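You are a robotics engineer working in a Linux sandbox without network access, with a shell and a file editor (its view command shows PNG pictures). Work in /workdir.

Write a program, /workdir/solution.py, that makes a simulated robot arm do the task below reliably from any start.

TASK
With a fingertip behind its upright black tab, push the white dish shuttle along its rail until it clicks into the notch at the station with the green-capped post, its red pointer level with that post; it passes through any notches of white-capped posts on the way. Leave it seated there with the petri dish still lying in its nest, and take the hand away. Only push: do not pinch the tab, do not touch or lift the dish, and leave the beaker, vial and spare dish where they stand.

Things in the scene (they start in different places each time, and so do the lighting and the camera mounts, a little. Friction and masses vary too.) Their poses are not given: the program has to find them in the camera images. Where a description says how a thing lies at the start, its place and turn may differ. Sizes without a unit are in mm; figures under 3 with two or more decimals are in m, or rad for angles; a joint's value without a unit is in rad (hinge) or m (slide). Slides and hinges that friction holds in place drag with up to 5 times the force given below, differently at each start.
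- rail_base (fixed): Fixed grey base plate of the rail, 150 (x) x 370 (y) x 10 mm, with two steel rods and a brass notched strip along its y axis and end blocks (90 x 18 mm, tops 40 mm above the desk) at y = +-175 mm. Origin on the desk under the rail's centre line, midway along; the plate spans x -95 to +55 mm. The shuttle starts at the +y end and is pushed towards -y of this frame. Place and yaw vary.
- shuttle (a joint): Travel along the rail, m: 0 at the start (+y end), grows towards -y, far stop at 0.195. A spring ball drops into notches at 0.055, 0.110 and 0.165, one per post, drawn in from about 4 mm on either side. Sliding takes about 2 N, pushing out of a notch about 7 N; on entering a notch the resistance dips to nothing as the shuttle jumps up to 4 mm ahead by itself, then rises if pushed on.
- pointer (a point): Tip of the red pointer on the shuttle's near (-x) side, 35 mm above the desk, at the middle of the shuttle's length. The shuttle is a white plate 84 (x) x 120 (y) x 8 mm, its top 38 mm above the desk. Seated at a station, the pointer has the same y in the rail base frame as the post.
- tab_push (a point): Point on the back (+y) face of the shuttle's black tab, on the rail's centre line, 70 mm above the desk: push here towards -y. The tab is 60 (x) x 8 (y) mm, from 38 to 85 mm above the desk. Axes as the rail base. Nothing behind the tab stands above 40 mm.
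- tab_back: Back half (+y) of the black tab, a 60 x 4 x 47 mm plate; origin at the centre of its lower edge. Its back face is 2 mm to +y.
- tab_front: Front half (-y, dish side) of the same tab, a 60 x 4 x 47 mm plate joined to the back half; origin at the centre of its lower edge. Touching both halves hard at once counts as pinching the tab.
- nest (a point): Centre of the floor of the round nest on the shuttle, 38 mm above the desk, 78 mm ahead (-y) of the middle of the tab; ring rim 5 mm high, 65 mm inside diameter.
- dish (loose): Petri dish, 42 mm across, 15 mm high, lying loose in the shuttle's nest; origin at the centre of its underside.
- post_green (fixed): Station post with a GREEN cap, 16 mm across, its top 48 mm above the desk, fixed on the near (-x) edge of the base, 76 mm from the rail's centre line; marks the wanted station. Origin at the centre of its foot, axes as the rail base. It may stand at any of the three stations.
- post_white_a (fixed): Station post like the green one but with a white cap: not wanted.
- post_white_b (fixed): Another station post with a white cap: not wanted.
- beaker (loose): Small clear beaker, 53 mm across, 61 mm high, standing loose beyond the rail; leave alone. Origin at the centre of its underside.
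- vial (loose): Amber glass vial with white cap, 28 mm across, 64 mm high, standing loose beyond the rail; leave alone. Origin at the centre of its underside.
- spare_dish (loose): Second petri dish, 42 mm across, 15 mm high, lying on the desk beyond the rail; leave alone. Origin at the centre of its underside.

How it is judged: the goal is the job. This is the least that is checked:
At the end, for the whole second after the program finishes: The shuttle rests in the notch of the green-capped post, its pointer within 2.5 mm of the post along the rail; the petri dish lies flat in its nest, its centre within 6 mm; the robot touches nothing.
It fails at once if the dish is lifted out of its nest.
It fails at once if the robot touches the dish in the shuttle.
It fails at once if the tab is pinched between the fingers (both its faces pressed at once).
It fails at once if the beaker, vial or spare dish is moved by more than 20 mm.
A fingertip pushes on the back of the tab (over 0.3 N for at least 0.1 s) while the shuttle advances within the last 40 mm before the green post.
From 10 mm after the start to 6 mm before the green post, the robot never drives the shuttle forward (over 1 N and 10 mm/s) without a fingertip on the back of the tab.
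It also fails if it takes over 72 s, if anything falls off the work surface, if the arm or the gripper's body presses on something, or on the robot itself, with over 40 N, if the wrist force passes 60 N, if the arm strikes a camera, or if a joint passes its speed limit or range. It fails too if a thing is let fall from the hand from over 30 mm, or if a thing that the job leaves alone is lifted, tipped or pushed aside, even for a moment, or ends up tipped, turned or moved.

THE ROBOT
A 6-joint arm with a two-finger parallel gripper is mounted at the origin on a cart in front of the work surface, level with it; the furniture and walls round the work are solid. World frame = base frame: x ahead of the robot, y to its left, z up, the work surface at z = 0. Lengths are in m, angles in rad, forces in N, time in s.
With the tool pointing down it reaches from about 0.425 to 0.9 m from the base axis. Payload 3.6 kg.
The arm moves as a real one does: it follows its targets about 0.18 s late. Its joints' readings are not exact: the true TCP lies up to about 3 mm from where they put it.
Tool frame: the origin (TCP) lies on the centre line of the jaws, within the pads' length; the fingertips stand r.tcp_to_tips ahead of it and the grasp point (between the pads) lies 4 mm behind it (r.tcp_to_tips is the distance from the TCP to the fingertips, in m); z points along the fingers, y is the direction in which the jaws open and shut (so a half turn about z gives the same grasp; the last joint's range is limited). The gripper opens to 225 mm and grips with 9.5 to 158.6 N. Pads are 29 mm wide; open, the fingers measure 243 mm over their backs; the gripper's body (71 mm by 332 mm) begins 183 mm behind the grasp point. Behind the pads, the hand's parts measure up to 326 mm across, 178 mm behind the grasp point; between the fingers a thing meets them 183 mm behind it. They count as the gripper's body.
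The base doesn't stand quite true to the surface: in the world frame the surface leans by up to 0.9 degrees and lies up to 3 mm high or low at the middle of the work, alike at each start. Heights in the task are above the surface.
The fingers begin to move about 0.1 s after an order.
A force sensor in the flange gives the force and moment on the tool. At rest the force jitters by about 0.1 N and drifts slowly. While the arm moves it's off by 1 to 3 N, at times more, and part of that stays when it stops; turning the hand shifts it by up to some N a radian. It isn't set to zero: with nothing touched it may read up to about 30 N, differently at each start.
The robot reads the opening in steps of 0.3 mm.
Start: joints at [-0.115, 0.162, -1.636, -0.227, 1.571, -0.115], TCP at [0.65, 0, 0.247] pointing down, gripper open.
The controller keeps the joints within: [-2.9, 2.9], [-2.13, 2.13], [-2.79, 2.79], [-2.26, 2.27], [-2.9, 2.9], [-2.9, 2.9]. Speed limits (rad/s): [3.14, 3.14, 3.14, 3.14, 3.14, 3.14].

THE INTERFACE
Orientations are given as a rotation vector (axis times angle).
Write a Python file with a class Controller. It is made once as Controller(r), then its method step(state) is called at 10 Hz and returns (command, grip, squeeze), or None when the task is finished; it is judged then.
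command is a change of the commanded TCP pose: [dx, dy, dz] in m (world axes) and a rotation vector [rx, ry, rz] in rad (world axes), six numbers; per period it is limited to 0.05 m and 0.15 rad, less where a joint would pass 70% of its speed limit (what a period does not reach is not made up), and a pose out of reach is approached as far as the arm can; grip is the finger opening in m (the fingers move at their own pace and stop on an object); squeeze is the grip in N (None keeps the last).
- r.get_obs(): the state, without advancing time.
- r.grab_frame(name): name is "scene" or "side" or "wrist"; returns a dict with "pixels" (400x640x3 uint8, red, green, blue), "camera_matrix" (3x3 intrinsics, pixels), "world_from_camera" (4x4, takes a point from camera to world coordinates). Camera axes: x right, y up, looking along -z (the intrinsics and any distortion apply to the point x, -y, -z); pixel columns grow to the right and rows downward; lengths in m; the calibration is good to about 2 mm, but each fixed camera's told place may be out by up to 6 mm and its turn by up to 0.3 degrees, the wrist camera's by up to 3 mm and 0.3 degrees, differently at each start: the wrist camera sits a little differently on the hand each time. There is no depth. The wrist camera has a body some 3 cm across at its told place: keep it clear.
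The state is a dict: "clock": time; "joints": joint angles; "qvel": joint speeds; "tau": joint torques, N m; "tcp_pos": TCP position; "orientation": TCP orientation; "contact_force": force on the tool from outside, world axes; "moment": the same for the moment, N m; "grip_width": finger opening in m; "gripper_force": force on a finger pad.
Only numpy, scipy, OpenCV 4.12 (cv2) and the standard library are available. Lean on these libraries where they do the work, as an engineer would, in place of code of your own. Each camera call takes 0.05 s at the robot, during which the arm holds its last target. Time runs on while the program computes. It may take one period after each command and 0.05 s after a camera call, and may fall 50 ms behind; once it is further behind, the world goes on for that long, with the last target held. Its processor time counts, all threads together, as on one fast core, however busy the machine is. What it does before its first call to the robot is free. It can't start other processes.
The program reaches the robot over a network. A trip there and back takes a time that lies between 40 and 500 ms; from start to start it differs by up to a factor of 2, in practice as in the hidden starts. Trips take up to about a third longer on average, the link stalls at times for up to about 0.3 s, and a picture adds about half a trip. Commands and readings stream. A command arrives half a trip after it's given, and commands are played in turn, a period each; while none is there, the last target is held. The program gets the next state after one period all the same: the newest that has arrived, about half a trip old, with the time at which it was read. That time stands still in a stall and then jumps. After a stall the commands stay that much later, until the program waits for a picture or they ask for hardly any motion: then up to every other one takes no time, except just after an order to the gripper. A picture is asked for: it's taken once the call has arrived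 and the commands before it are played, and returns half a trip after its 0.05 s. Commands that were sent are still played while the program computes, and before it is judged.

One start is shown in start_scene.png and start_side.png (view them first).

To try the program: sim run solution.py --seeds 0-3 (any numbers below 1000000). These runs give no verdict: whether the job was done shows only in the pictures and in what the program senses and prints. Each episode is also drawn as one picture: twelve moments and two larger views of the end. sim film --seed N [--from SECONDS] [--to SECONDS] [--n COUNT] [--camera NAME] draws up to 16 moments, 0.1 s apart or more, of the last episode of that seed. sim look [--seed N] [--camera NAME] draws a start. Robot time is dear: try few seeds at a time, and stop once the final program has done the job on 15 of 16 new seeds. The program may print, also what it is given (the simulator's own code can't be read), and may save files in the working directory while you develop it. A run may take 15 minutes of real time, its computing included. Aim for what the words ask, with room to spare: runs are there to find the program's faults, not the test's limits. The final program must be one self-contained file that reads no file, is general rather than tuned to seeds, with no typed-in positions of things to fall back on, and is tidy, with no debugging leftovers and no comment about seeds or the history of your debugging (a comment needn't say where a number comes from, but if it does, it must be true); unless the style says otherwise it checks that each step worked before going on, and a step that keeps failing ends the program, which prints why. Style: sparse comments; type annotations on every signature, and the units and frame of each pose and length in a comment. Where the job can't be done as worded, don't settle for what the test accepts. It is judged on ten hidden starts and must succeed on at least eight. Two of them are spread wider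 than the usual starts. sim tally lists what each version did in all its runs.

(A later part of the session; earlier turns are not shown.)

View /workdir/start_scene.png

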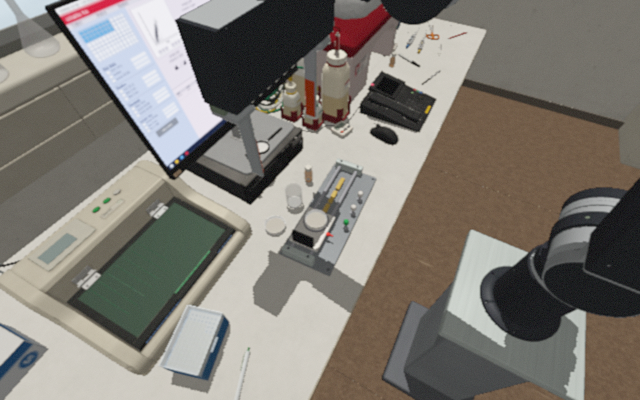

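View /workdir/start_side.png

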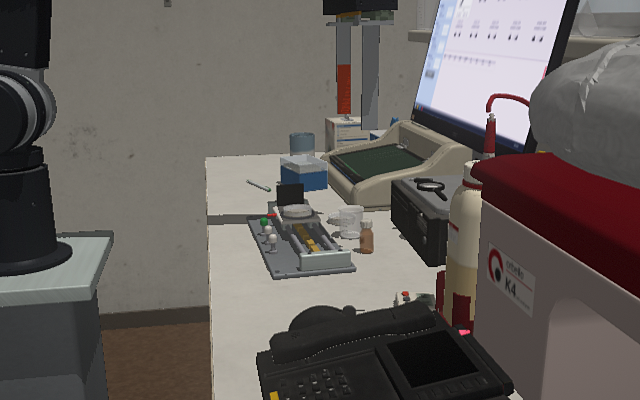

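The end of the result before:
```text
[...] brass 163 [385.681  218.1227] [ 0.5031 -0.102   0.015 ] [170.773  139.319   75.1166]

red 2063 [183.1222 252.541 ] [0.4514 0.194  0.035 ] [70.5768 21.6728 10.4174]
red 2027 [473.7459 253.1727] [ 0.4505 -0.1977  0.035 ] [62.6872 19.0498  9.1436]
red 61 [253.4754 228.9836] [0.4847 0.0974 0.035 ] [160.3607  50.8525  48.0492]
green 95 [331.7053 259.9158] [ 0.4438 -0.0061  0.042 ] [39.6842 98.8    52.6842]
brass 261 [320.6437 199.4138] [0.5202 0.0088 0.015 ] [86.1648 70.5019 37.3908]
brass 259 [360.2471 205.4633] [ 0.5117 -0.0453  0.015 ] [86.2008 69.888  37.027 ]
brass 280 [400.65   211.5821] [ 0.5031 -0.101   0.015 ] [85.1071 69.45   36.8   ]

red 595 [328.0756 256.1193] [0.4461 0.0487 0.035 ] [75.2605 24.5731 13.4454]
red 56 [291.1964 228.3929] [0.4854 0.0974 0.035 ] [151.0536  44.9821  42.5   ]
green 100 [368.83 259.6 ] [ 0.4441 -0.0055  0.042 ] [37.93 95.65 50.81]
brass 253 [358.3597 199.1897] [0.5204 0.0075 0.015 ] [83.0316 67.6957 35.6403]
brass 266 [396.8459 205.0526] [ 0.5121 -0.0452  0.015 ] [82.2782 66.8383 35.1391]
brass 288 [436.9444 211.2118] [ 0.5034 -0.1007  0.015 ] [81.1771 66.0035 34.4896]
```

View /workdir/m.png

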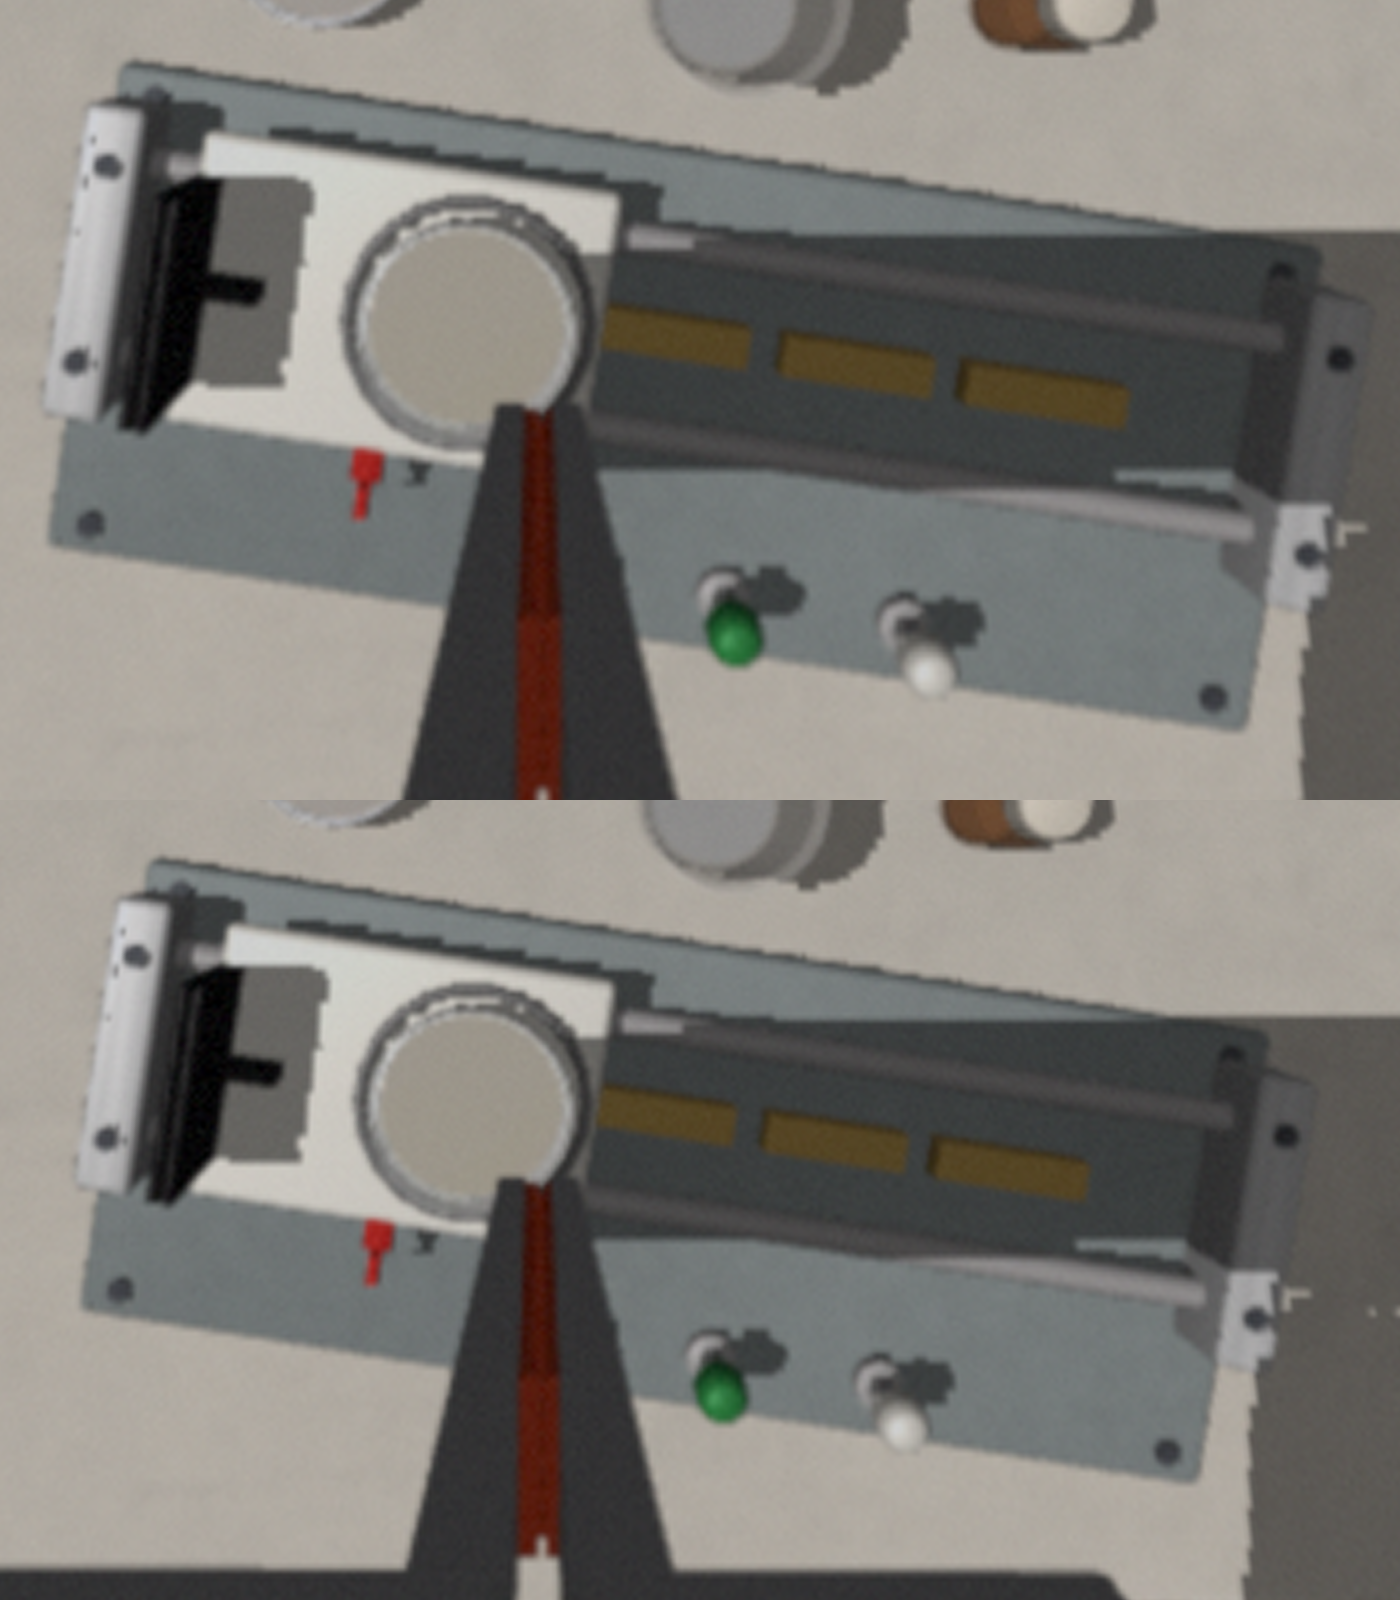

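```bash
cd /workdir; cat > solution.py <<'E'
"""Push the dish shuttle along its rail into the notch at the green-capped post.

The hand stays open and leans back, so that the tip of the rear pad meets the tab while
the front finger rides high above the dish. The wrist camera finds the rail and then
measures the pointer against the post between pushes.

Units are m, rad, N and s. The world frame is the robot's base frame. Rail coordinates
are (across, ahead, up): across is the rail base's +x, ahead its -y, up the world's z.
"""
from collections.abc import Generator
from dataclasses import dataclass
from itertools import product
from typing import Any

import cv2
import numpy as np
from scipy.spatial.transform import Rotation

Order = tuple[np.ndarray, float, float]  # world pose change (m, rad), opening (m), grip (N)
Steps = Generator[Order, None, Any]

# Rail geometry, m, rail coordinates; the colour marks are given by their visible centres.
POINTER_ACROSS, POINTER_UP = -0.049, 0.036
CAP_ACROSS, CAP_UP = -0.076, 0.041
STRIP_UP = 0.015
TAB_BEHIND_POINTER = 0.060
NOTCHES = np.array([0.055, 0.110, 0.165])

# Hand.
PERIOD = 0.1  # s
OPENING = 0.150  # m, between the pads
SQUEEZE = 100.0  # N
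LEAN = np.radians(10.0)  # rad, about the rail's across axis
DOWN = Rotation.from_rotvec([np.pi, 0.0, 0.0])  # world from tool, fingers pointing down

# TCP positions from which the desk is searched, m, world frame.
SURVEY = ((0.48, 0.0, 0.25), (0.48, 0.12, 0.25), (0.48, -0.12, 0.25), (0.58, 0.0, 0.25))

# Pushing fingertip, m, rail coordinates.
PUSH_UP = 0.068
HOVER_UP = 0.135
STANDOFF = 0.022  # behind the tab while going down and up
PAUSE_SHORT = 0.014  # short of the notch at the end of the long push
CREEP_SHORT = 0.002  # short of the notch at the end of the slow push, within its draw
SEATED = 0.0008  # pointer to post, close enough to stop pushing
ACCEPTED = 0.0018  # pointer to post, with the hand withdrawn

# Mean speeds, m/s and rad/s, and force limits, N.
TRAVEL_SPEED, LOWER_SPEED, PUSH_SPEED, CREEP_SPEED = 0.12, 0.04, 0.018, 0.006
TURN_SPEED = 0.35
FREE_FORCE, PUSH_FORCE = 15.0, 42.0
DEADLINE = 64.0  # s


class Failure(Exception):
    """A step did not work, so the job cannot go on."""


@dataclass
class Rail:
    origin: np.ndarray  # m, world frame: on the centre line, level with the pointer's start, z = 0
    yaw: float  # rad, of the across axis about the world's z

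    def axes(self) -> np.ndarray:
        """Rows: the across, ahead and up unit vectors in the world frame."""
        c, s = np.cos(self.yaw), np.sin(self.yaw)
        return np.array([[c, s, 0.0], [s, -c, 0.0], [0.0, 0.0, 1.0]])

    def from_world(self, points: np.ndarray) -> np.ndarray:
        """World points to rail coordinates, m."""
        return (points - self.origin) @ self.axes().T

    def to_world(self, point: np.ndarray) -> np.ndarray:
        """Rail coordinates to a world point, m."""
        return self.origin + point @ self.axes()


class View:
    """The red, green and brass marks in one wrist picture, as world points (m)."""

    def __init__(self, frame: dict[str, Any]) -> None:
        self.intrinsics = np.asarray(frame["camera_matrix"])
        self.camera = np.asarray(frame["world_from_camera"])  # m, world from camera
        rgb = cv2.GaussianBlur(frame["pixels"].astype(np.float32), (0, 0), 0.6) + 4.0
        sample = rgb[::4, ::4].reshape(-1, 3)
        lit = sample[sample.sum(axis=1) >= np.median(sample.sum(axis=1))]
        tint = np.median(lit / lit.mean(axis=1, keepdims=True), axis=0)
        r, g, b = cv2.split(rgb / tint)
        total = r + g + b
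        self.pointers = self.blobs((r - np.maximum(g, b)) / total, 0.13, POINTER_UP, (35e-6, 300e-6))
        self.caps = self.blobs((g - np.maximum(r, b)) / total, 0.08, CAP_UP, (70e-6, 450e-6))
        brass = (g - b > 0.09 * total) & (r > 0.97 * g) & (r < 1.45 * g) & (total > 70.0)
        rows, cols = np.nonzero(cv2.morphologyEx(brass.astype(np.uint8), cv2.MORPH_OPEN, np.ones((2, 2))))
        self.brass = self.on_plane(np.column_stack([cols, rows]), STRIP_UP)

    def on_plane(self, pixels: np.ndarray, height: float) -> np.ndarray:
        """World points (m) at world z = height (m) seen at the given (column, row) pixels."""
        rays = np.column_stack([pixels, np.ones(len(pixels))]) @ np.linalg.inv(self.intrinsics).T
        rays = (rays * [1.0, -1.0, -1.0]) @ self.camera[:3, :3].T
        eye = self.camera[:3, 3]
        return eye + rays * ((height - eye[2]) / rays[:, 2:])

    def blobs(self, chroma: np.ndarray, level: float, height: float,
              areas: tuple[float, float]) -> list[np.ndarray]:
        """World centres (m) of the patches at world z = height (m) with an area (m^2) in range."""
        count, labels, stats, _ = cv2.connectedComponentsWithStats((chroma > level).astype(np.uint8))
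        pixel_area = ((self.camera[2, 3] - height) / self.intrinsics[0, 0]) ** 2
        centres = []
        for label in range(1, count):
            left, top, width, depth, size = stats[label]
            if areas[0] < size * pixel_area < areas[1]:
                box = np.s_[top:top + depth, left:left + width]
                weight = np.clip(chroma[box] - level, 0.0, level) * (labels[box] == label)
                m = cv2.moments(weight.astype(np.float32))
                centre = [left + m["m10"] / m["m00"], top + m["m01"] / m["m00"]]
                centres.append(self.on_plane(np.array([centre]), height)[0])
        return centres


def rail_at(pointer: np.ndarray, yaw: float) -> Rail:
    """The rail of this yaw (rad, world) whose pointer starts at this world point (m)."""
    across = np.array([np.cos(yaw), np.sin(yaw), 0.0])
    return Rail(pointer * [1.0, 1.0, 0.0] - POINTER_ACROSS * across, yaw)


def find_rail(view: View) -> tuple[Rail, float] | None:
    """The rail and the travel (m, ahead) to the green post, if pointer, cap and strip agree."""
    best, most = None, 60
    for pointer, cap in product(view.pointers, view.caps):
        dx, dy = (cap - pointer)[:2]
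        span = np.hypot(dx, dy)
        if not 0.045 < span < 0.185:
            continue
        rail = rail_at(pointer, np.arctan2(dx, -dy) + np.arcsin((POINTER_ACROSS - CAP_ACROSS) / span))
        for corridor in (0.025, 0.012):  # m, either side of the centre line
            across, ahead, _ = rail.from_world(view.brass).T
            strip = view.brass[(np.abs(across) < corridor) & (ahead > 0.05) & (ahead < 0.23)]
            if len(strip) <= most or np.ptp(rail.from_world(strip)[:, 1]) < 0.085:
                break
            vx, vy = cv2.fitLine(strip[:, :2].astype(np.float32), cv2.DIST_HUBER, 0.005, 1e-5, 1e-4)[:2, 0]
            sign = np.sign(rail.axes()[1, :2] @ [vx, vy])
            rail = rail_at(pointer, float(np.arctan2(sign * vx, -sign * vy)))
        else:
            across, ahead, _ = rail.from_world(cap)
            travel = NOTCHES[np.argmin(np.abs(NOTCHES - ahead))]
            errors = (across - CAP_ACROSS, ahead - travel, rail.from_world(strip)[:, 0].mean())
            if np.max(np.abs(errors)) < 0.009:
                best, most = (rail, float(travel)), len(strip)
    return best


def find_gap(view: View, rail: Rail, travel: float) -> float | None:
    """How far (m, ahead) the green post is from the pointer; travel (m) is its notch."""
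    pointers = [p[1] for p in map(rail.from_world, view.pointers)
                if abs(p[0] - POINTER_ACROSS) < 0.010 and -0.01 < p[1] < travel + 0.035]
    caps = [p[1] for p in map(rail.from_world, view.caps)
            if abs(p[0] - CAP_ACROSS) < 0.012 and abs(p[1] - travel) < 0.012]
    return float(caps[0] - pointers[0]) if len(pointers) == len(caps) == 1 else None


class Controller:
    def __init__(self, r: Any) -> None:
        self.robot = r
        self.state = r.get_obs()
        self.position = np.array(self.state["tcp_pos"])  # commanded TCP, m, world frame
        self.rotation = Rotation.from_rotvec(self.state["orientation"])  # commanded, world from tool
        self.opening = float(self.state["grip_width"])  # m
        self.force_zero = np.array(self.state["contact_force"])  # N, world axes
        self.rail: Rail | None = None
        self.travel = 0.0  # m, ahead: from the shuttle's start to the wanted notch
        self.tip = np.zeros(3)  # commanded pushing fingertip, m, rail coordinates
        self.steps = self.run()

    def step(self, state: dict[str, Any]) -> Order | None:
        self.state = state
        return next(self.steps, None)

    def run(self) -> Steps:
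        try:
            yield from self.locate()
            gap = self.travel
            for _ in range(3):
                yield from self.push_home(gap)
                yield from self.withdraw()
                gap = yield from self.measure_gap()
                if abs(gap) <= ACCEPTED:
                    print(f"Done: shuttle seated, pointer {gap * 1e3:+.1f} mm short of the green post.")
                    return
                if gap < 0.0:
                    break
            raise Failure(f"the shuttle rests {gap * 1e3:+.1f} mm short of the green post")
        except Failure as failure:
            print(f"Stopped: {failure}.")
            if self.rail is not None and self.tip[2] < HOVER_UP:
                yield from self.withdraw()

    def locate(self) -> Steps:
        """Find the rail from afar, then again from above the tab."""
        for position in SURVEY:
            yield from self.move(np.array(position), DOWN, TRAVEL_SPEED, FREE_FORCE)
            first = find_rail((yield from self.look()))
            if first:
                break
        else:
            raise Failure("the rail with its pointer and green post was not found")
        self.rail, self.travel = first
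        self.opening = OPENING
        for ahead in (-TAB_BEHIND_POINTER - STANDOFF, -0.02, 0.03):  # m, rail coordinates
            yield from self.move_tip(ahead, HOVER_UP, TRAVEL_SPEED, FREE_FORCE)
            second = find_rail((yield from self.look()))
            if second and second[1] == self.travel and np.linalg.norm(second[0].origin - self.rail.origin) < 0.012:
                self.rail = second[0]
                print(f"Rail yaw {np.degrees(self.rail.yaw):+.1f} deg, green post at {self.travel * 1e3:.0f} mm.")
                return
        raise Failure("a closer look did not confirm the rail")

    def push_home(self, gap: float) -> Steps:
        """Go down behind the tab and push until the gap (m, pointer to post) is closed."""
        tab = self.travel - gap - TAB_BEHIND_POINTER  # m, ahead
        yield from self.move_tip(tab - STANDOFF, HOVER_UP, TRAVEL_SPEED, FREE_FORCE)
        yield from self.move_tip(tab - STANDOFF, PUSH_UP, LOWER_SPEED, FREE_FORCE)
        yield from self.settle()
        self.check_hand()
        yield from self.move_tip(tab + gap - PAUSE_SHORT, PUSH_UP, PUSH_SPEED, PUSH_FORCE)
        furthest = tab + gap + 0.015  # m, ahead
        for _ in range(10):
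            gap = yield from self.measure_gap()
            if gap <= SEATED:
                return
            ahead = self.tip[1] + (gap - CREEP_SHORT if gap > 2.0 * CREEP_SHORT else gap - SEATED / 2.0)
            if ahead > furthest:
                break
            yield from self.move_tip(ahead, PUSH_UP, CREEP_SPEED, PUSH_FORCE)
        raise Failure(f"the shuttle does not follow the finger, {gap * 1e3:.1f} mm short of the post")

    def withdraw(self) -> Steps:
        yield from self.move_tip(self.tip[1] - STANDOFF, PUSH_UP, LOWER_SPEED, None)
        yield from self.move_tip(self.tip[1], HOVER_UP, TRAVEL_SPEED, None)

    def measure_gap(self) -> Steps:
        """Returns the distance (m, ahead) from the pointer to the green post."""
        gaps = []
        for attempt in range(5):
            view = (yield from self.look()) if attempt == 0 else View(self.robot.grab_frame("wrist"))
            gap = find_gap(view, self.rail, self.travel)
            if gap is not None:
                if gaps and abs(gap - gaps[-1]) < 0.0006:
                    return (gap + gaps[-1]) / 2.0
                gaps.append(gap)
            yield self.order(np.zeros(6))
        raise Failure("the pointer and the green post cannot be seen steadily")

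    def check_hand(self) -> None:
        error = np.linalg.norm(self.state["tcp_pos"] - self.position)  # m
        if error > 0.005:
            raise Failure(f"the hand stopped {error * 1e3:.0f} mm from its place behind the tab")
        if abs(self.state["grip_width"] - self.opening) > 0.004:
            raise Failure("the fingers did not reach their opening")

    def look(self) -> Steps:
        """Returns the wrist camera's view once the arm is at rest."""
        yield from self.settle()
        return View(self.robot.grab_frame("wrist"))

    def settle(self) -> Steps:
        for waited in range(25):
            arrived = np.linalg.norm(self.state["tcp_pos"] - self.position) < 0.004  # m
            if waited >= 5 and arrived and np.max(np.abs(self.state["qvel"])) < 0.01:
                return
            yield self.order(np.zeros(6))

    def move_tip(self, ahead: float, up: float, speed: float, force_limit: float | None) -> Steps:
        """Move the rear pad's tip to (0, ahead, up), m, rail coordinates, at speed (m/s)."""
        rotation = Rotation.from_euler("xz", [-LEAN, self.rail.yaw]) * DOWN  # world from tool
        offset = rotation.apply([0.0, -OPENING / 2.0, self.robot.tcp_to_tips])  # m, world axes
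        target = np.array([0.0, ahead, up])
        try:
            yield from self.move(self.rail.to_world(target) - offset, rotation, speed, force_limit)
        except Failure:
            self.tip = self.rail.from_world(self.position + offset)
            raise
        self.tip = target

    def move(self, position: np.ndarray, rotation: Rotation, speed: float, force_limit: float | None) -> Steps:
        """Move the TCP straight to a world pose (m) at a mean speed (m/s), easing in and out.

        With a force limit (N) the move is guarded: too much force or the deadline stops it.
        """
        shift = position - self.position
        turn = (rotation * self.rotation.inv()).as_rotvec()
        duration = max(np.linalg.norm(shift) / speed, np.linalg.norm(turn) / TURN_SPEED, PERIOD)
        ramp = np.arange(1, np.ceil(duration / PERIOD) + 1)
        shares = np.minimum(np.minimum(ramp, ramp[::-1]), 4.0)
        for share in shares / shares.sum():
            if force_limit is not None:
                force = np.linalg.norm(self.state["contact_force"] - self.force_zero)
                if force > force_limit:
                    raise Failure(f"the hand met an unexpected force of {force:.0f} N")
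                if self.state["clock"] > DEADLINE:
                    raise Failure("time ran out")
            yield self.order(np.concatenate([shift, turn]) * share)

    def order(self, change: np.ndarray) -> Order:
        """One period's order for a pose change (m and rad, world axes)."""
        self.position = self.position + change[:3]
        self.rotation = Rotation.from_rotvec(change[3:]) * self.rotation
        return change, self.opening, SQUEEZE
E
cat > logtail.py <<'E'

import pickle as _pk, time as _tm
_C=Controller
class _R:
    def __init__(s,r): s.r=r; s.fr=[]; s.tcp_to_tips=r.tcp_to_tips; s.c=None
    def get_obs(s): return s.r.get_obs()
    def grab_frame(s,n):
        f=s.r.grab_frame(n); s.fr.append(dict(f,t=s.c.state['clock'],tip=s.c.tip.copy())); return f
_fg=find_gap
def find_gap(*a):
    g=_fg(*a); print('gap',None if g is None else round(g*1e3,2),'tip',round((_me.tip[1]+.06-_me.travel)*1e3,2),'t',round(_me.state['clock'],1)); return g
class Controller(_C):
    def __init__(s,r):
        global _me; _me=s
        w=_R(r); w.c=s; super().__init__(w); s.log=[]
    def step(s,st):
        o=super().step(st); s.log.append(dict(st,cmd=s.position.copy()))
        if o is None:
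            n='d/run_%d.pkl'%(_tm.time()*1000%1e9); print(n)
            _pk.dump(dict(log=s.log,fr=s.robot.fr,rail=s.rail and (s.rail.origin,s.rail.yaw),travel=s.travel),open(n,'wb'))
        return o
E
cat > off.py <<'E'
import cv2,numpy as np,pickle,time
from solution import *
np.set_printoptions(precision=4,suppress=True)
F=pickle.load(open('d/probe.pkl','rb'))
for f in F[2:6]:
    t=time.process_time();v=View(f);print(len(v.pointers),len(v.caps),len(v.brass),find_rail(v),time.process_time()-t)
for i in [1,2]+list(range(4,16)):
    f=dict(F[2],pixels=cv2.imread(f'pics/look_{i}.png')[...,::-1]); v=View(f);r=find_rail(v)
    print(i,len(v.pointers),len(v.caps),len(v.brass),r, r and find_gap(v,*r))
E
python3 off.py
```

```text
3 2 585 (Rail(origin=array([0.534, 0.088, 0.   ]), yaw=-0.15648766517093451), 0.11) 0.0619037389999999
2 2 557 (Rail(origin=array([0.5339, 0.0888, 0.    ]), yaw=-0.15611143984595094), 0.11) 0.04041757999999995
2 2 940 (Rail(origin=array([0.5335, 0.0894, 0.    ]), yaw=-0.15567990033767592), 0.11) 0.04284445300000006
2 1 961 (Rail(origin=array([0.5341, 0.0898, 0.    ]), yaw=-0.15498180960138383), 0.11) 0.04021184
1 3 3 566 (Rail(origin=array([ 0.5429, -0.0389,  0.    ]), yaw=-0.18597944989032889), 0.055) 0.05404208284605601
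2 8 2 559 (Rail(origin=array([0.5055, 0.2032, 0.    ]), yaw=0.19077988011723354), 0.11) 0.10998473864881722
4 3 3 587 (Rail(origin=array([0.534, 0.088, 0.   ]), yaw=-0.15638572808327003), 0.11) 0.1085653767187878
5 3 3 619 (Rail(origin=array([0.5053, 0.0713, 0.    ]), yaw=0.04144187317236546), 0.165) 0.16353527433644116
6 9 3 570 (Rail(origin=array([ 0.5623, -0.0073,  0.    ]), yaw=-0.15206821922412836), 0.055) 0.05351891813883635
7 4 2 643 None None
8 3 2 681 (Rail(origin=array([0.5087, 0.1277, 0.    ]), yaw=-0.03986449517794127), 0.165) 0.1642930259121249
9 4 3 653 (Rail(origin=array([0.5204, 0.1274, 0.    ]), yaw=-0.09787793538431555), 0.055) 0.05516703334633205
10 4 2 646 (Rail(origin=array([0.5592, 0.0369, 0.    ]), yaw=0.11984939807530792), 0.055) 0.054937498037254
11 8 1 438 (Rail(origin=array([0.5072, 0.0721, 0.    ]), yaw=0.1224979933357276), 0.165) 0.1635553039317514
12 3 2 303 None None
13 3 2 601 None None
14 3 3 591 (Rail(origin=array([0.5553, 0.0658, 0.    ]), yaw=-0.11830825911951579), 0.055) 0.05483507290433661
15 8 2 548 (Rail(origin=array([0.5102, 0.0907, 0.    ]), yaw=-0.0899403876154422), 0.055) 0.05500500687586666
```

```bash
cd /workdir; cat solution.py logtail.py > dev.py; sim run dev.py --seeds 3
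cat > plot.py <<'E'
import pickle,sys,glob,os,numpy as np,cv2
from solution import *
np.set_printoptions(precision=1,suppress=True,linewidth=150)
n=sys.argv[1] if len(sys.argv)>1 else max(glob.glob('d/run_*'),key=os.path.getmtime)
D=pickle.load(open(n,'rb'));rail=Rail(*D['rail']);f0=D['log'][0]['contact_force']
for s in D['log'][::2]:
    p=rail.from_world(s['tcp_pos'])*1e3
    if p[2]<110: print('%.1f'%s['clock'],p,rail.from_world(s['cmd'])*1e3-p,rail.axes()@(s['contact_force']-f0),'%.1f %.1f'%(s['gripper_force'],s['grip_width']*1e3))
fr=D['fr'];im=[fr[i]['pixels'][...,::-1] for i in (0,1,2,4,-3,-1)]
cv2.imwrite('m.png',np.vstack([np.hstack(im[i:i+3]) for i in range(0,6,3)]))
E
python3 plot.py
```

View /workdir/m.png

```text
seed 3: ran (27.96 s)
  peaks (forces smoothed over 0.04 s; joint_speed as a share of its limit): {'wrist_N': 17.01, 'joint_speed': 0.18}
  printed:
    Rail yaw +2.4 deg, green post at 165 mm.
    gap 14.15 tip -14.0 t 18.7
    gap 14.13 tip -14.0 t 19.1
    gap 1.84 tip -1.86 t 22.0
    gap 1.5 tip -1.86 t 22.4
    gap -0.23 tip -0.59 t 23.4
    gap -0.23 tip -0.59 t 23.8
    gap -0.39 tip -22.59 t 25.9
    gap -0.23 tip -22.59 t 26.3
    Done: shuttle seated, pointer -0.3 mm short of the green post.
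    d/run_216217874.pkl
seed 3 drawn, picture: /workdir/pics/film_2_3.png
1 run
7.8 [  0.3  -9.4 108.1] [ -0.3  -0.2 -18. ] [-0.6  1.4  0.5] 0.0 150.1
8.0 [ 0.3 -9.3 99. ] [ -0.3  -0.2 -10.1] [-0.5  0.2  0. ] 0.0 150.1
8.2 [ 0.2 -9.6 92.2] [-0.2  0.1 -3.3] [-0.6  0.5 -0.5] 0.0 150.1
8.4 [ 0.3 -9.7 89.8] [-0.3  0.1 -0.9] [-0.1  0.5  0.1] 0.0 150.1
8.6 [ 0.3 -9.6 89.5] [-0.3  1.5 -0.6] [-0.   0.3 -0.2] 0.0 150.1
8.8 [ 0.3 -9.7 89.5] [-0.3  4.7 -0.6] [ 0.   0.3 -0.1] 0.0 150.1
9.0 [ 0.1 -9.6 89.3] [-0.1  8.4 -0.4] [ 0.1  0.1 -0.1] 0.0 150.1
9.2 [-0.1 -6.8 88.7] [0.1 9.2 0.2] [-0.3 -0.3  0.3] 0.0 150.1
9.4 [-0.2 -2.4 88.1] [0.2 8.5 0.8] [-0.4 -0.2 -0.2] 0.0 150.1
9.6 [-0.4  1.6 87.5] [0.4 8.1 1.4] [-0.3 -0.1  0. ] 0.0 150.1
9.8 [-0.   5.3 88.5] [0.  8.1 0.4] [-0.1 -0.3 -0.2] 0.0 150.1
10.0 [ 0.2  9.  89.2] [-0.2  8.2 -0.3] [-0.1 -0.2 -0.4] 0.0 150.1
10.2 [ 0.3 12.6 89.4] [-0.3  8.2 -0.5] [-0.  -0.2 -0.2] 0.0 150.1
10.4 [ 0.3 15.7 89.3] [-0.3  8.8 -0.4] [ 0.1 -4.8 -1.6] 2.3 150.1
10.6 [ 0.3 19.4 89.3] [-0.3  8.8 -0.4] [-0.2 -4.6 -0.9] 2.3 150.1
10.8 [ 0.2 23.1 89.3] [-0.2  8.7 -0.4] [-0.9 -5.2 -0.4] 2.3 150.1
11.0 [ 0.2 26.9 89.3] [-0.2  8.7 -0.4] [-1.  -5.1  0.2] 2.3 150.1
11.2 [ 0.2 30.5 89.2] [-0.2  8.7 -0.3] [-1.8 -5.1  0.9] 2.3 150.1
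11.4 [ 0.2 34.2 89.2] [-0.2  8.7 -0.3] [-2.5 -5.2  0.9] 2.3 150.1
11.6 [ 0.2 37.9 89.2] [-0.2  8.7 -0.3] [-2.9 -5.   1.3] 2.3 150.1
11.8 [ 0.1 41.5 89.2] [-0.1  8.7 -0.3] [-3.9 -5.   1.2] 2.3 150.1
12.0 [ 0.1 45.2 89.2] [-0.1  8.7 -0.3] [-3.4 -4.8  1.6] 2.3 150.1
12.2 [ 0.1 48.9 89.2] [-0.1  8.7 -0.3] [-4.3 -5.   2.8] 2.3 150.1
12.4 [ 0.  52.6 89.2] [-0.   8.7 -0.3] [-4.1 -4.6  3. ] 2.3 150.1
12.6 [-0.  56.3 89.1] [ 0.   8.7 -0.2] [-3.9 -5.   2.1] 2.3 150.1
12.8 [-0.  59.7 89.1] [ 0.   9.  -0.2] [-4.4 -4.9  2.8] 2.3 150.1
13.0 [-0.  63.4 89.1] [ 0.   8.9 -0.2] [-3.7 -4.4  1.8] 1.9 150.1
13.2 [ 0.4 68.6 89.6] [-0.4  7.4 -0.7] [-0.5 -9.7  0.5] 4.6 150.1
13.4 [ 0.5 71.2 89.5] [-0.5  8.6 -0.6] [-0.7 -7.9  0.9] 4.0 150.1
13.6 [ 0.4 75.2 89.4] [-0.4  8.3 -0.5] [-1.3 -4.7  0.1] 2.3 150.1
13.8 [ 0.4 79.  89.5] [-0.4  8.1 -0.6] [-1.8 -4.4  1.7] 2.3 150.1
14.0 [ 0.3 82.6 89.5] [-0.3  8.2 -0.6] [-1.5 -5.2  1.2] 2.3 150.1
14.2 [ 0.3 86.4 89.5] [-0.3  8.  -0.6] [-1.1 -4.8 -0.3] 2.3 150.1
14.4 [ 0.2 90.1 89.5] [-0.2  8.  -0.6] [-0.1 -4.6 -2.3] 2.3 150.1
14.6 [ 0.2 93.9 89.6] [-0.2  7.9 -0.7] [-0.  -4.7 -4.9] 2.3 150.1
14.8 [ 0.2 97.6 89.8] [-0.2  7.9 -0.9] [-0.9 -4.6 -5.1] 2.3 150.1
15.0 [  0.2 101.   90. ] [-0.2  8.1 -1.1] [-2.2 -4.8 -5. ] 2.3 150.1
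15.2 [  0.4 105.1  90.3] [-0.4  7.7 -1.4] [-2.6 -5.  -4.7] 2.3 150.1
15.4 [  0.5 108.9  90.6] [-0.5  7.7 -1.7] [-1.9 -5.1 -4.9] 2.3 150.1
15.6 [  0.6 112.5  91. ] [-0.6  7.7 -2.1] [-2.1 -5.1 -5.4] 2.3 150.1
15.8 [  0.8 116.4  91.4] [-0.8  7.5 -2.5] [-1.8 -4.8 -5. ] 2.3 150.1
16.0 [  1.2 120.4  91.5] [-1.2  7.2 -2.6] [-1.7 -1.8 -0.9] 0.9 150.1
16.2 [  1.5 123.4  91. ] [-1.5  7.8 -2.1] [-2.5 -7.8  7.8] 3.9 150.1
16.4 [  1.7 125.5  90.7] [-1.7  9.5 -1.8] [-5.6 -8.8  8.1] 4.4 150.1
16.6 [  1.6 129.6  90.6] [-1.6  9.  -1.7] [-1.4 -5.   4.7] 2.3 150.1
16.8 [  1.5 133.4  90.6] [-1.5  8.9 -1.6] [-1.6 -4.8  4.1] 2.3 150.1
17.0 [  1.5 137.2  90.6] [-1.5  8.8 -1.7] [-1.2 -5.1  4.9] 2.3 150.1
17.2 [  1.5 141.   90.6] [-1.5  8.6 -1.7] [-1.  -4.8  4.8] 2.3 150.1
17.4 [  1.5 144.8  90.6] [-1.5  8.6 -1.7] [-1.5 -4.7  4.6] 2.3 150.1
17.6 [  1.4 148.7  90.6] [-1.4  8.3 -1.7] [-1.4 -5.1  5.1] 2.3 150.1
17.8 [  1.4 152.   90.6] [-1.4  8.7 -1.7] [-0.6 -5.3  5.1] 2.3 150.1
18.0 [  1.3 156.   90.5] [-1.3  7.1 -1.6] [ 0.4 -4.8  4.9] 2.3 150.1
18.2 [  1.2 159.8  90.5] [-1.2  3.7 -1.6] [ 1.5 -4.3  5.2] 2.3 150.1
18.4 [  1.1 162.5  90.4] [-1.1  1.  -1.5] [ 2.4 -4.3  4.1] 2.2 150.1
18.6 [  0.7 163.4  89.8] [-0.7  0.1 -0.9] [ 2.4 -4.4  3.7] 2.2 150.1
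19.1 [  0.5 163.5  89.6] [-0.5  0.2 -0.6] [ 2.2 -4.6  4.3] 2.2 150.1
19.6 [  0.5 163.5  89.6] [-0.5  1.  -0.7] [ 2.1 -4.5  4. ] 2.2 150.1
19.8 [  0.5 163.6  89.6] [-0.5  2.2 -0.7] [ 2.4 -3.8  4.2] 2.2 150.1
20.0 [  0.3 164.5  89.5] [-0.3  2.7 -0.6] [ 4.2 -5.   1.6] 2.2 150.1
20.2 [ -0.1 165.6  89.1] [ 0.1  2.9 -0.2] [ 2.8 -4.3  3. ] 2.2 150.1
20.4 [ -0.5 166.9  88.8] [0.5 3.  0.1] [ 2.9 -4.8  3. ] 2.2 150.1
20.6 [ -1.  168.2  88.5] [1.  3.  0.4] [ 3.6 -4.8  2.8] 2.2 150.1
20.8 [ -1.3 169.4  88.2] [1.3 3.1 0.7] [ 3.1 -4.3  2.9] 2.2 150.1
21.0 [ -1.8 170.7  87.9] [1.8 3.2 1. ] [ 3.5 -4.7  2.8] 2.2 150.1
21.2 [ -2.  172.1  87.7] [2.  3.1 1.2] [ 2.5 -4.8  2.4] 2.2 150.1
21.4 [ -1.8 173.6  87.8] [1.8 2.  1.1] [-1.8 -3.7  0.6] 1.7 150.1
21.6 [ -1.4 174.9  88.1] [1.4 0.7 0.8] [-1.7 -2.3 -1.3] 1.0 150.1
21.8 [ -1.  175.7  88.5] [ 1.  -0.1  0.4] [-0.7 -1.1 -0.8] 0.4 150.1
22.0 [ -0.9 175.8  88.6] [ 0.9 -0.2  0.3] [-0.5 -0.8 -0.7] 0.4 150.1
22.8 [  0.2 176.   89.5] [-0.2  0.5 -0.6] [-0.5 -0.5 -0.4] 0.1 150.1
22.9 [  0.3 175.8  89.5] [-0.3  1.1 -0.6] [-0.1 -0.   0.1] 0.0 150.1
23.1 [  0.4 176.5  89.7] [-0.4  0.4 -0.8] [ 0.2 -0.  -0.3] 0.0 150.1
23.4 [  0.3 177.   89.5] [-0.3 -0.1 -0.6] [-0.  -0.1 -1. ] 0.0 150.1
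23.8 [  0.2 177.   89.3] [-0.2 -1.9 -0.4] [ 0.1 -0.3 -0.3] 0.0 150.1
24.3 [  0.8 176.9  89.7] [ -0.8 -11.   -0.8] [ 0.1  0.1 -0.3] 0.0 150.1
24.5 [  0.9 176.5  89.7] [ -0.9 -19.8  -0.8] [-0.2  0.9  0.1] 0.0 150.1
24.7 [  2.3 168.4  89.3] [ -2.3 -13.5   5.2] [0.9 1.2 0.2] 0.0 150.1
24.9 [  2.3 158.5  89.8] [-2.3 -3.6 32.6] [ 0.4  0.  -0.1] 0.0 150.1
25.1 [ -1.8 154.1  92.9] [ 1.8  0.8 57.4] [-0.3 -0.9 -3.5] 0.0 150.1
```

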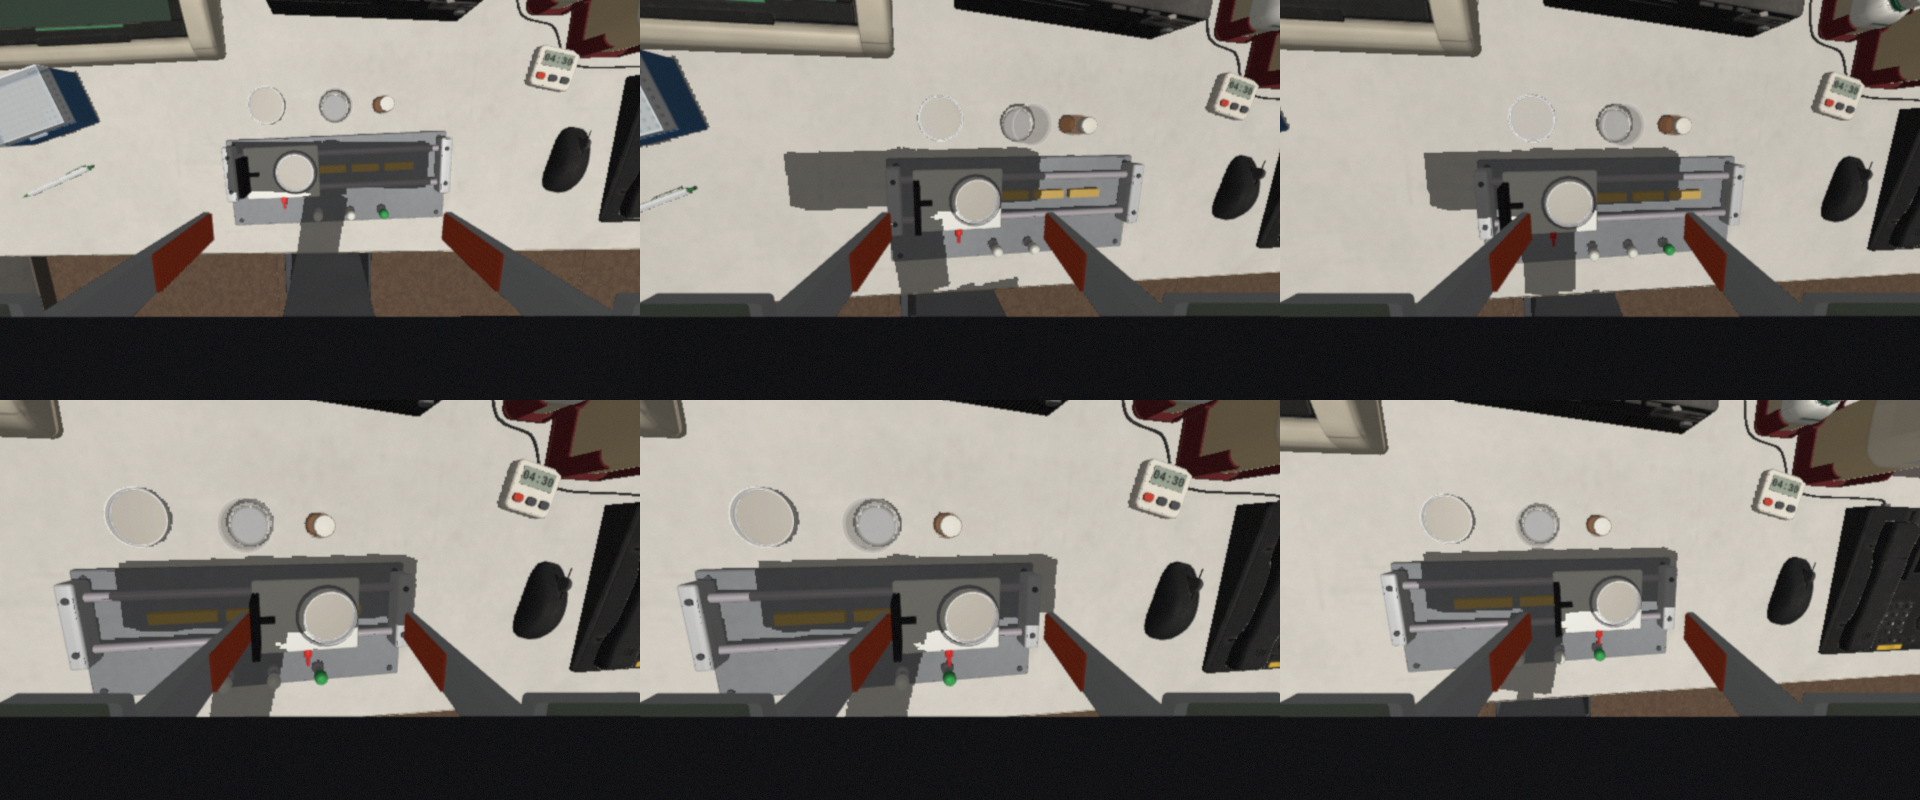

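```bash
cd /workdir; python3 - <<'E'
s=open('solution.py').read()
def rep(a,b):
    global s
    assert s.count(a)==1,a
    s=s.replace(a,b)
rep('''            gap = self.travel
            for _ in range(3):
                yield from self.push_home(gap)
                yield from self.withdraw()
                gap = yield from self.measure_gap()
                if abs(gap) <= ACCEPTED:
                    print(f"Done: shuttle seated, pointer {gap * 1e3:+.1f} mm short of the green post.")
                    return
                if gap < 0.0:
                    break
            raise Failure(f"the shuttle rests {gap * 1e3:+.1f} mm short of the green post")
        except Failure as failure:
            print(f"Stopped: {failure}.")
            if self.rail is not None and self.tip[2] < HOVER_UP:
                yield from self.withdraw()
''','''            gap = yield from self.seat()
            print(f"Done: shuttle seated, pointer {abs(gap) * 1e3:.1f} mm from the green post.")
        except Failure as failure:
            print(f"Stopped: {failure}.")
        if self.rail is not None:
            if self.tip[2] < HOVER_UP:
                yield from self.withdraw()
            yield from self.move_tip(self.tip[1], AWAY_UP, TRAVEL_SPEED, None)
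            yield from self.settle()
''')
rep('"""Find the rail from afar, then again from above the tab."""','"""Find the rail from afar, then again from close by, between the fingers."""')
rep('''        for ahead in (-TAB_BEHIND_POINTER - STANDOFF, -0.02, 0.03):  # m, rail coordinates
            yield from self.move_tip(ahead, HOVER_UP''','''        for behind in (0.10, 0.08, 0.125):  # m, fingertip behind the midpoint of pointer and post
            yield from self.move_tip(self.travel / 2.0 - behind, HOVER_UP''')
rep('''    def push_home(self, gap: float) -> Steps:
        """Go down behind the tab and push until the gap (m, pointer to post) is closed."""
        tab = self.travel - gap - TAB_BEHIND_POINTER  # m, ahead
''','''    def seat(self) -> Steps:
        """Push and check with the hand off; returns the distance (m, ahead) from pointer to post."""
        tab = -TAB_BEHIND_POINTER  # m, ahead
        pause = tab + self.travel - PAUSE_SHORT  # m, ahead
        for _ in range(3):
            yield from self.push(tab, pause)
            pause = self.tip[1]
            yield from self.withdraw()
            gap = yield from self.measure_gap()
            if abs(gap) <= ACCEPTED:
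                return gap
            if gap < 0.0:
                raise Failure(f"the shuttle rests {-gap * 1e3:.1f} mm past the green post")
            tab = pause - gap
        raise Failure(f"the shuttle keeps resting {gap * 1e3:.1f} mm short of the green post")

    def push(self, tab: float, pause: float) -> Steps:
        """Go down behind tab, push to pause (both m, ahead), then creep into the notch by sight."""
''')
rep("tab + gap - PAUSE_SHORT, PUSH_UP","pause, PUSH_UP")
rep("furthest = tab + gap + 0.015  # m, ahead","furthest = self.travel - TAB_BEHIND_POINTER + 0.015  # m, ahead")
rep("self.tip[1] - STANDOFF, PUSH_UP, LOWER_SPEED, None","self.tip[1] - STANDOFF, self.tip[2], LOWER_SPEED, None")
rep("HOVER_UP = 0.135\n","HOVER_UP = 0.135\nAWAY_UP = 0.220\n")
rep("15.0, 42.0","20.0, 42.0")
rep("DEADLINE = 64.0","DEADLINE = 62.0")
open('solution.py','w').write(s)
E
cat solution.py logtail.py > dev.py; sim run dev.py --seeds 1;  sim run dev.py --seeds 11-13
```

```text
seed 1: ran (24.56 s)
  peaks (forces smoothed over 0.04 s; joint_speed as a share of its limit): {'wrist_N': 10.57, 'joint_speed': 0.17}
  printed:
    Rail yaw +10.7 deg, green post at 110 mm.
    gap 15.71 tip -14.0 t 14.7
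    gap 15.71 tip -14.0 t 15.1
    gap -0.28 tip -0.29 t 18.3
    gap -0.29 tip -0.29 t 18.7
    gap -0.56 tip -22.29 t 20.9
    gap -0.43 tip -22.29 t 21.3
    Done: shuttle seated, pointer 0.5 mm from the green post.
    d/run_216325403.pkl
seed 1 drawn, picture: /workdir/pics/film_3_1.png
1 run
seed 11: ran (22.89 s)
  peaks (forces smoothed over 0.04 s; joint_speed as a share of its limit): {'wrist_N': 13.23, 'joint_speed': 0.21}
  printed:
    Rail yaw -10.3 deg, green post at 110 mm.
    gap 13.77 tip -14.0 t 13.7
    gap 13.79 tip -14.0 t 14.1
    gap -0.24 tip -2.22 t 16.9
    gap -0.27 tip -2.22 t 17.3
    gap -0.26 tip -24.22 t 19.4
    gap -0.24 tip -24.22 t 19.8
    Done: shuttle seated, pointer 0.2 mm from the green post.
    d/run_216378143.pkl
seed 12: ran (20.48 s)
  peaks (forces smoothed over 0.04 s; joint_speed as a share of its limit): {'wrist_N': 7.33, 'joint_speed': 0.16}
  printed:
    Rail yaw -7.0 deg, green post at 55 mm.
    gap 17.31 tip -14.0 t 10.7
    gap 17.29 tip -14.0 t 11.1
    gap 0.04 tip 1.3 t 14.5
    gap 0.01 tip 1.3 t 14.9
    gap -0.11 tip -20.7 t 16.9
    gap -0.16 tip -20.7 t 17.3
    Done: shuttle seated, pointer 0.1 mm from the green post.
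    d/run_216376225.pkl
seed 13: ran (20.69 s)
  peaks (forces smoothed over 0.04 s; joint_speed as a share of its limit): {'wrist_N': 7.86, 'joint_speed': 0.17}
  printed:
    Rail yaw -4.9 deg, green post at 55 mm.
    gap 14.36 tip -14.0 t 10.8
    gap 14.43 tip -14.0 t 11.3
    gap -0.05 tip -1.61 t 14.2
    gap -0.0 tip -1.61 t 14.7
    gap -0.01 tip -23.61 t 16.9
    gap -0.08 tip -23.61 t 17.3
    Done: shuttle seated, pointer 0.0 mm from the green post.
    d/run_216375180.pkl
seed 11 drawn, picture: /workdir/pics/film_6_11.png
seed 12 drawn, picture: /workdir/pics/film_6_12.png
seed 13 drawn, picture: /workdir/pics/film_6_13.png
3 run
```

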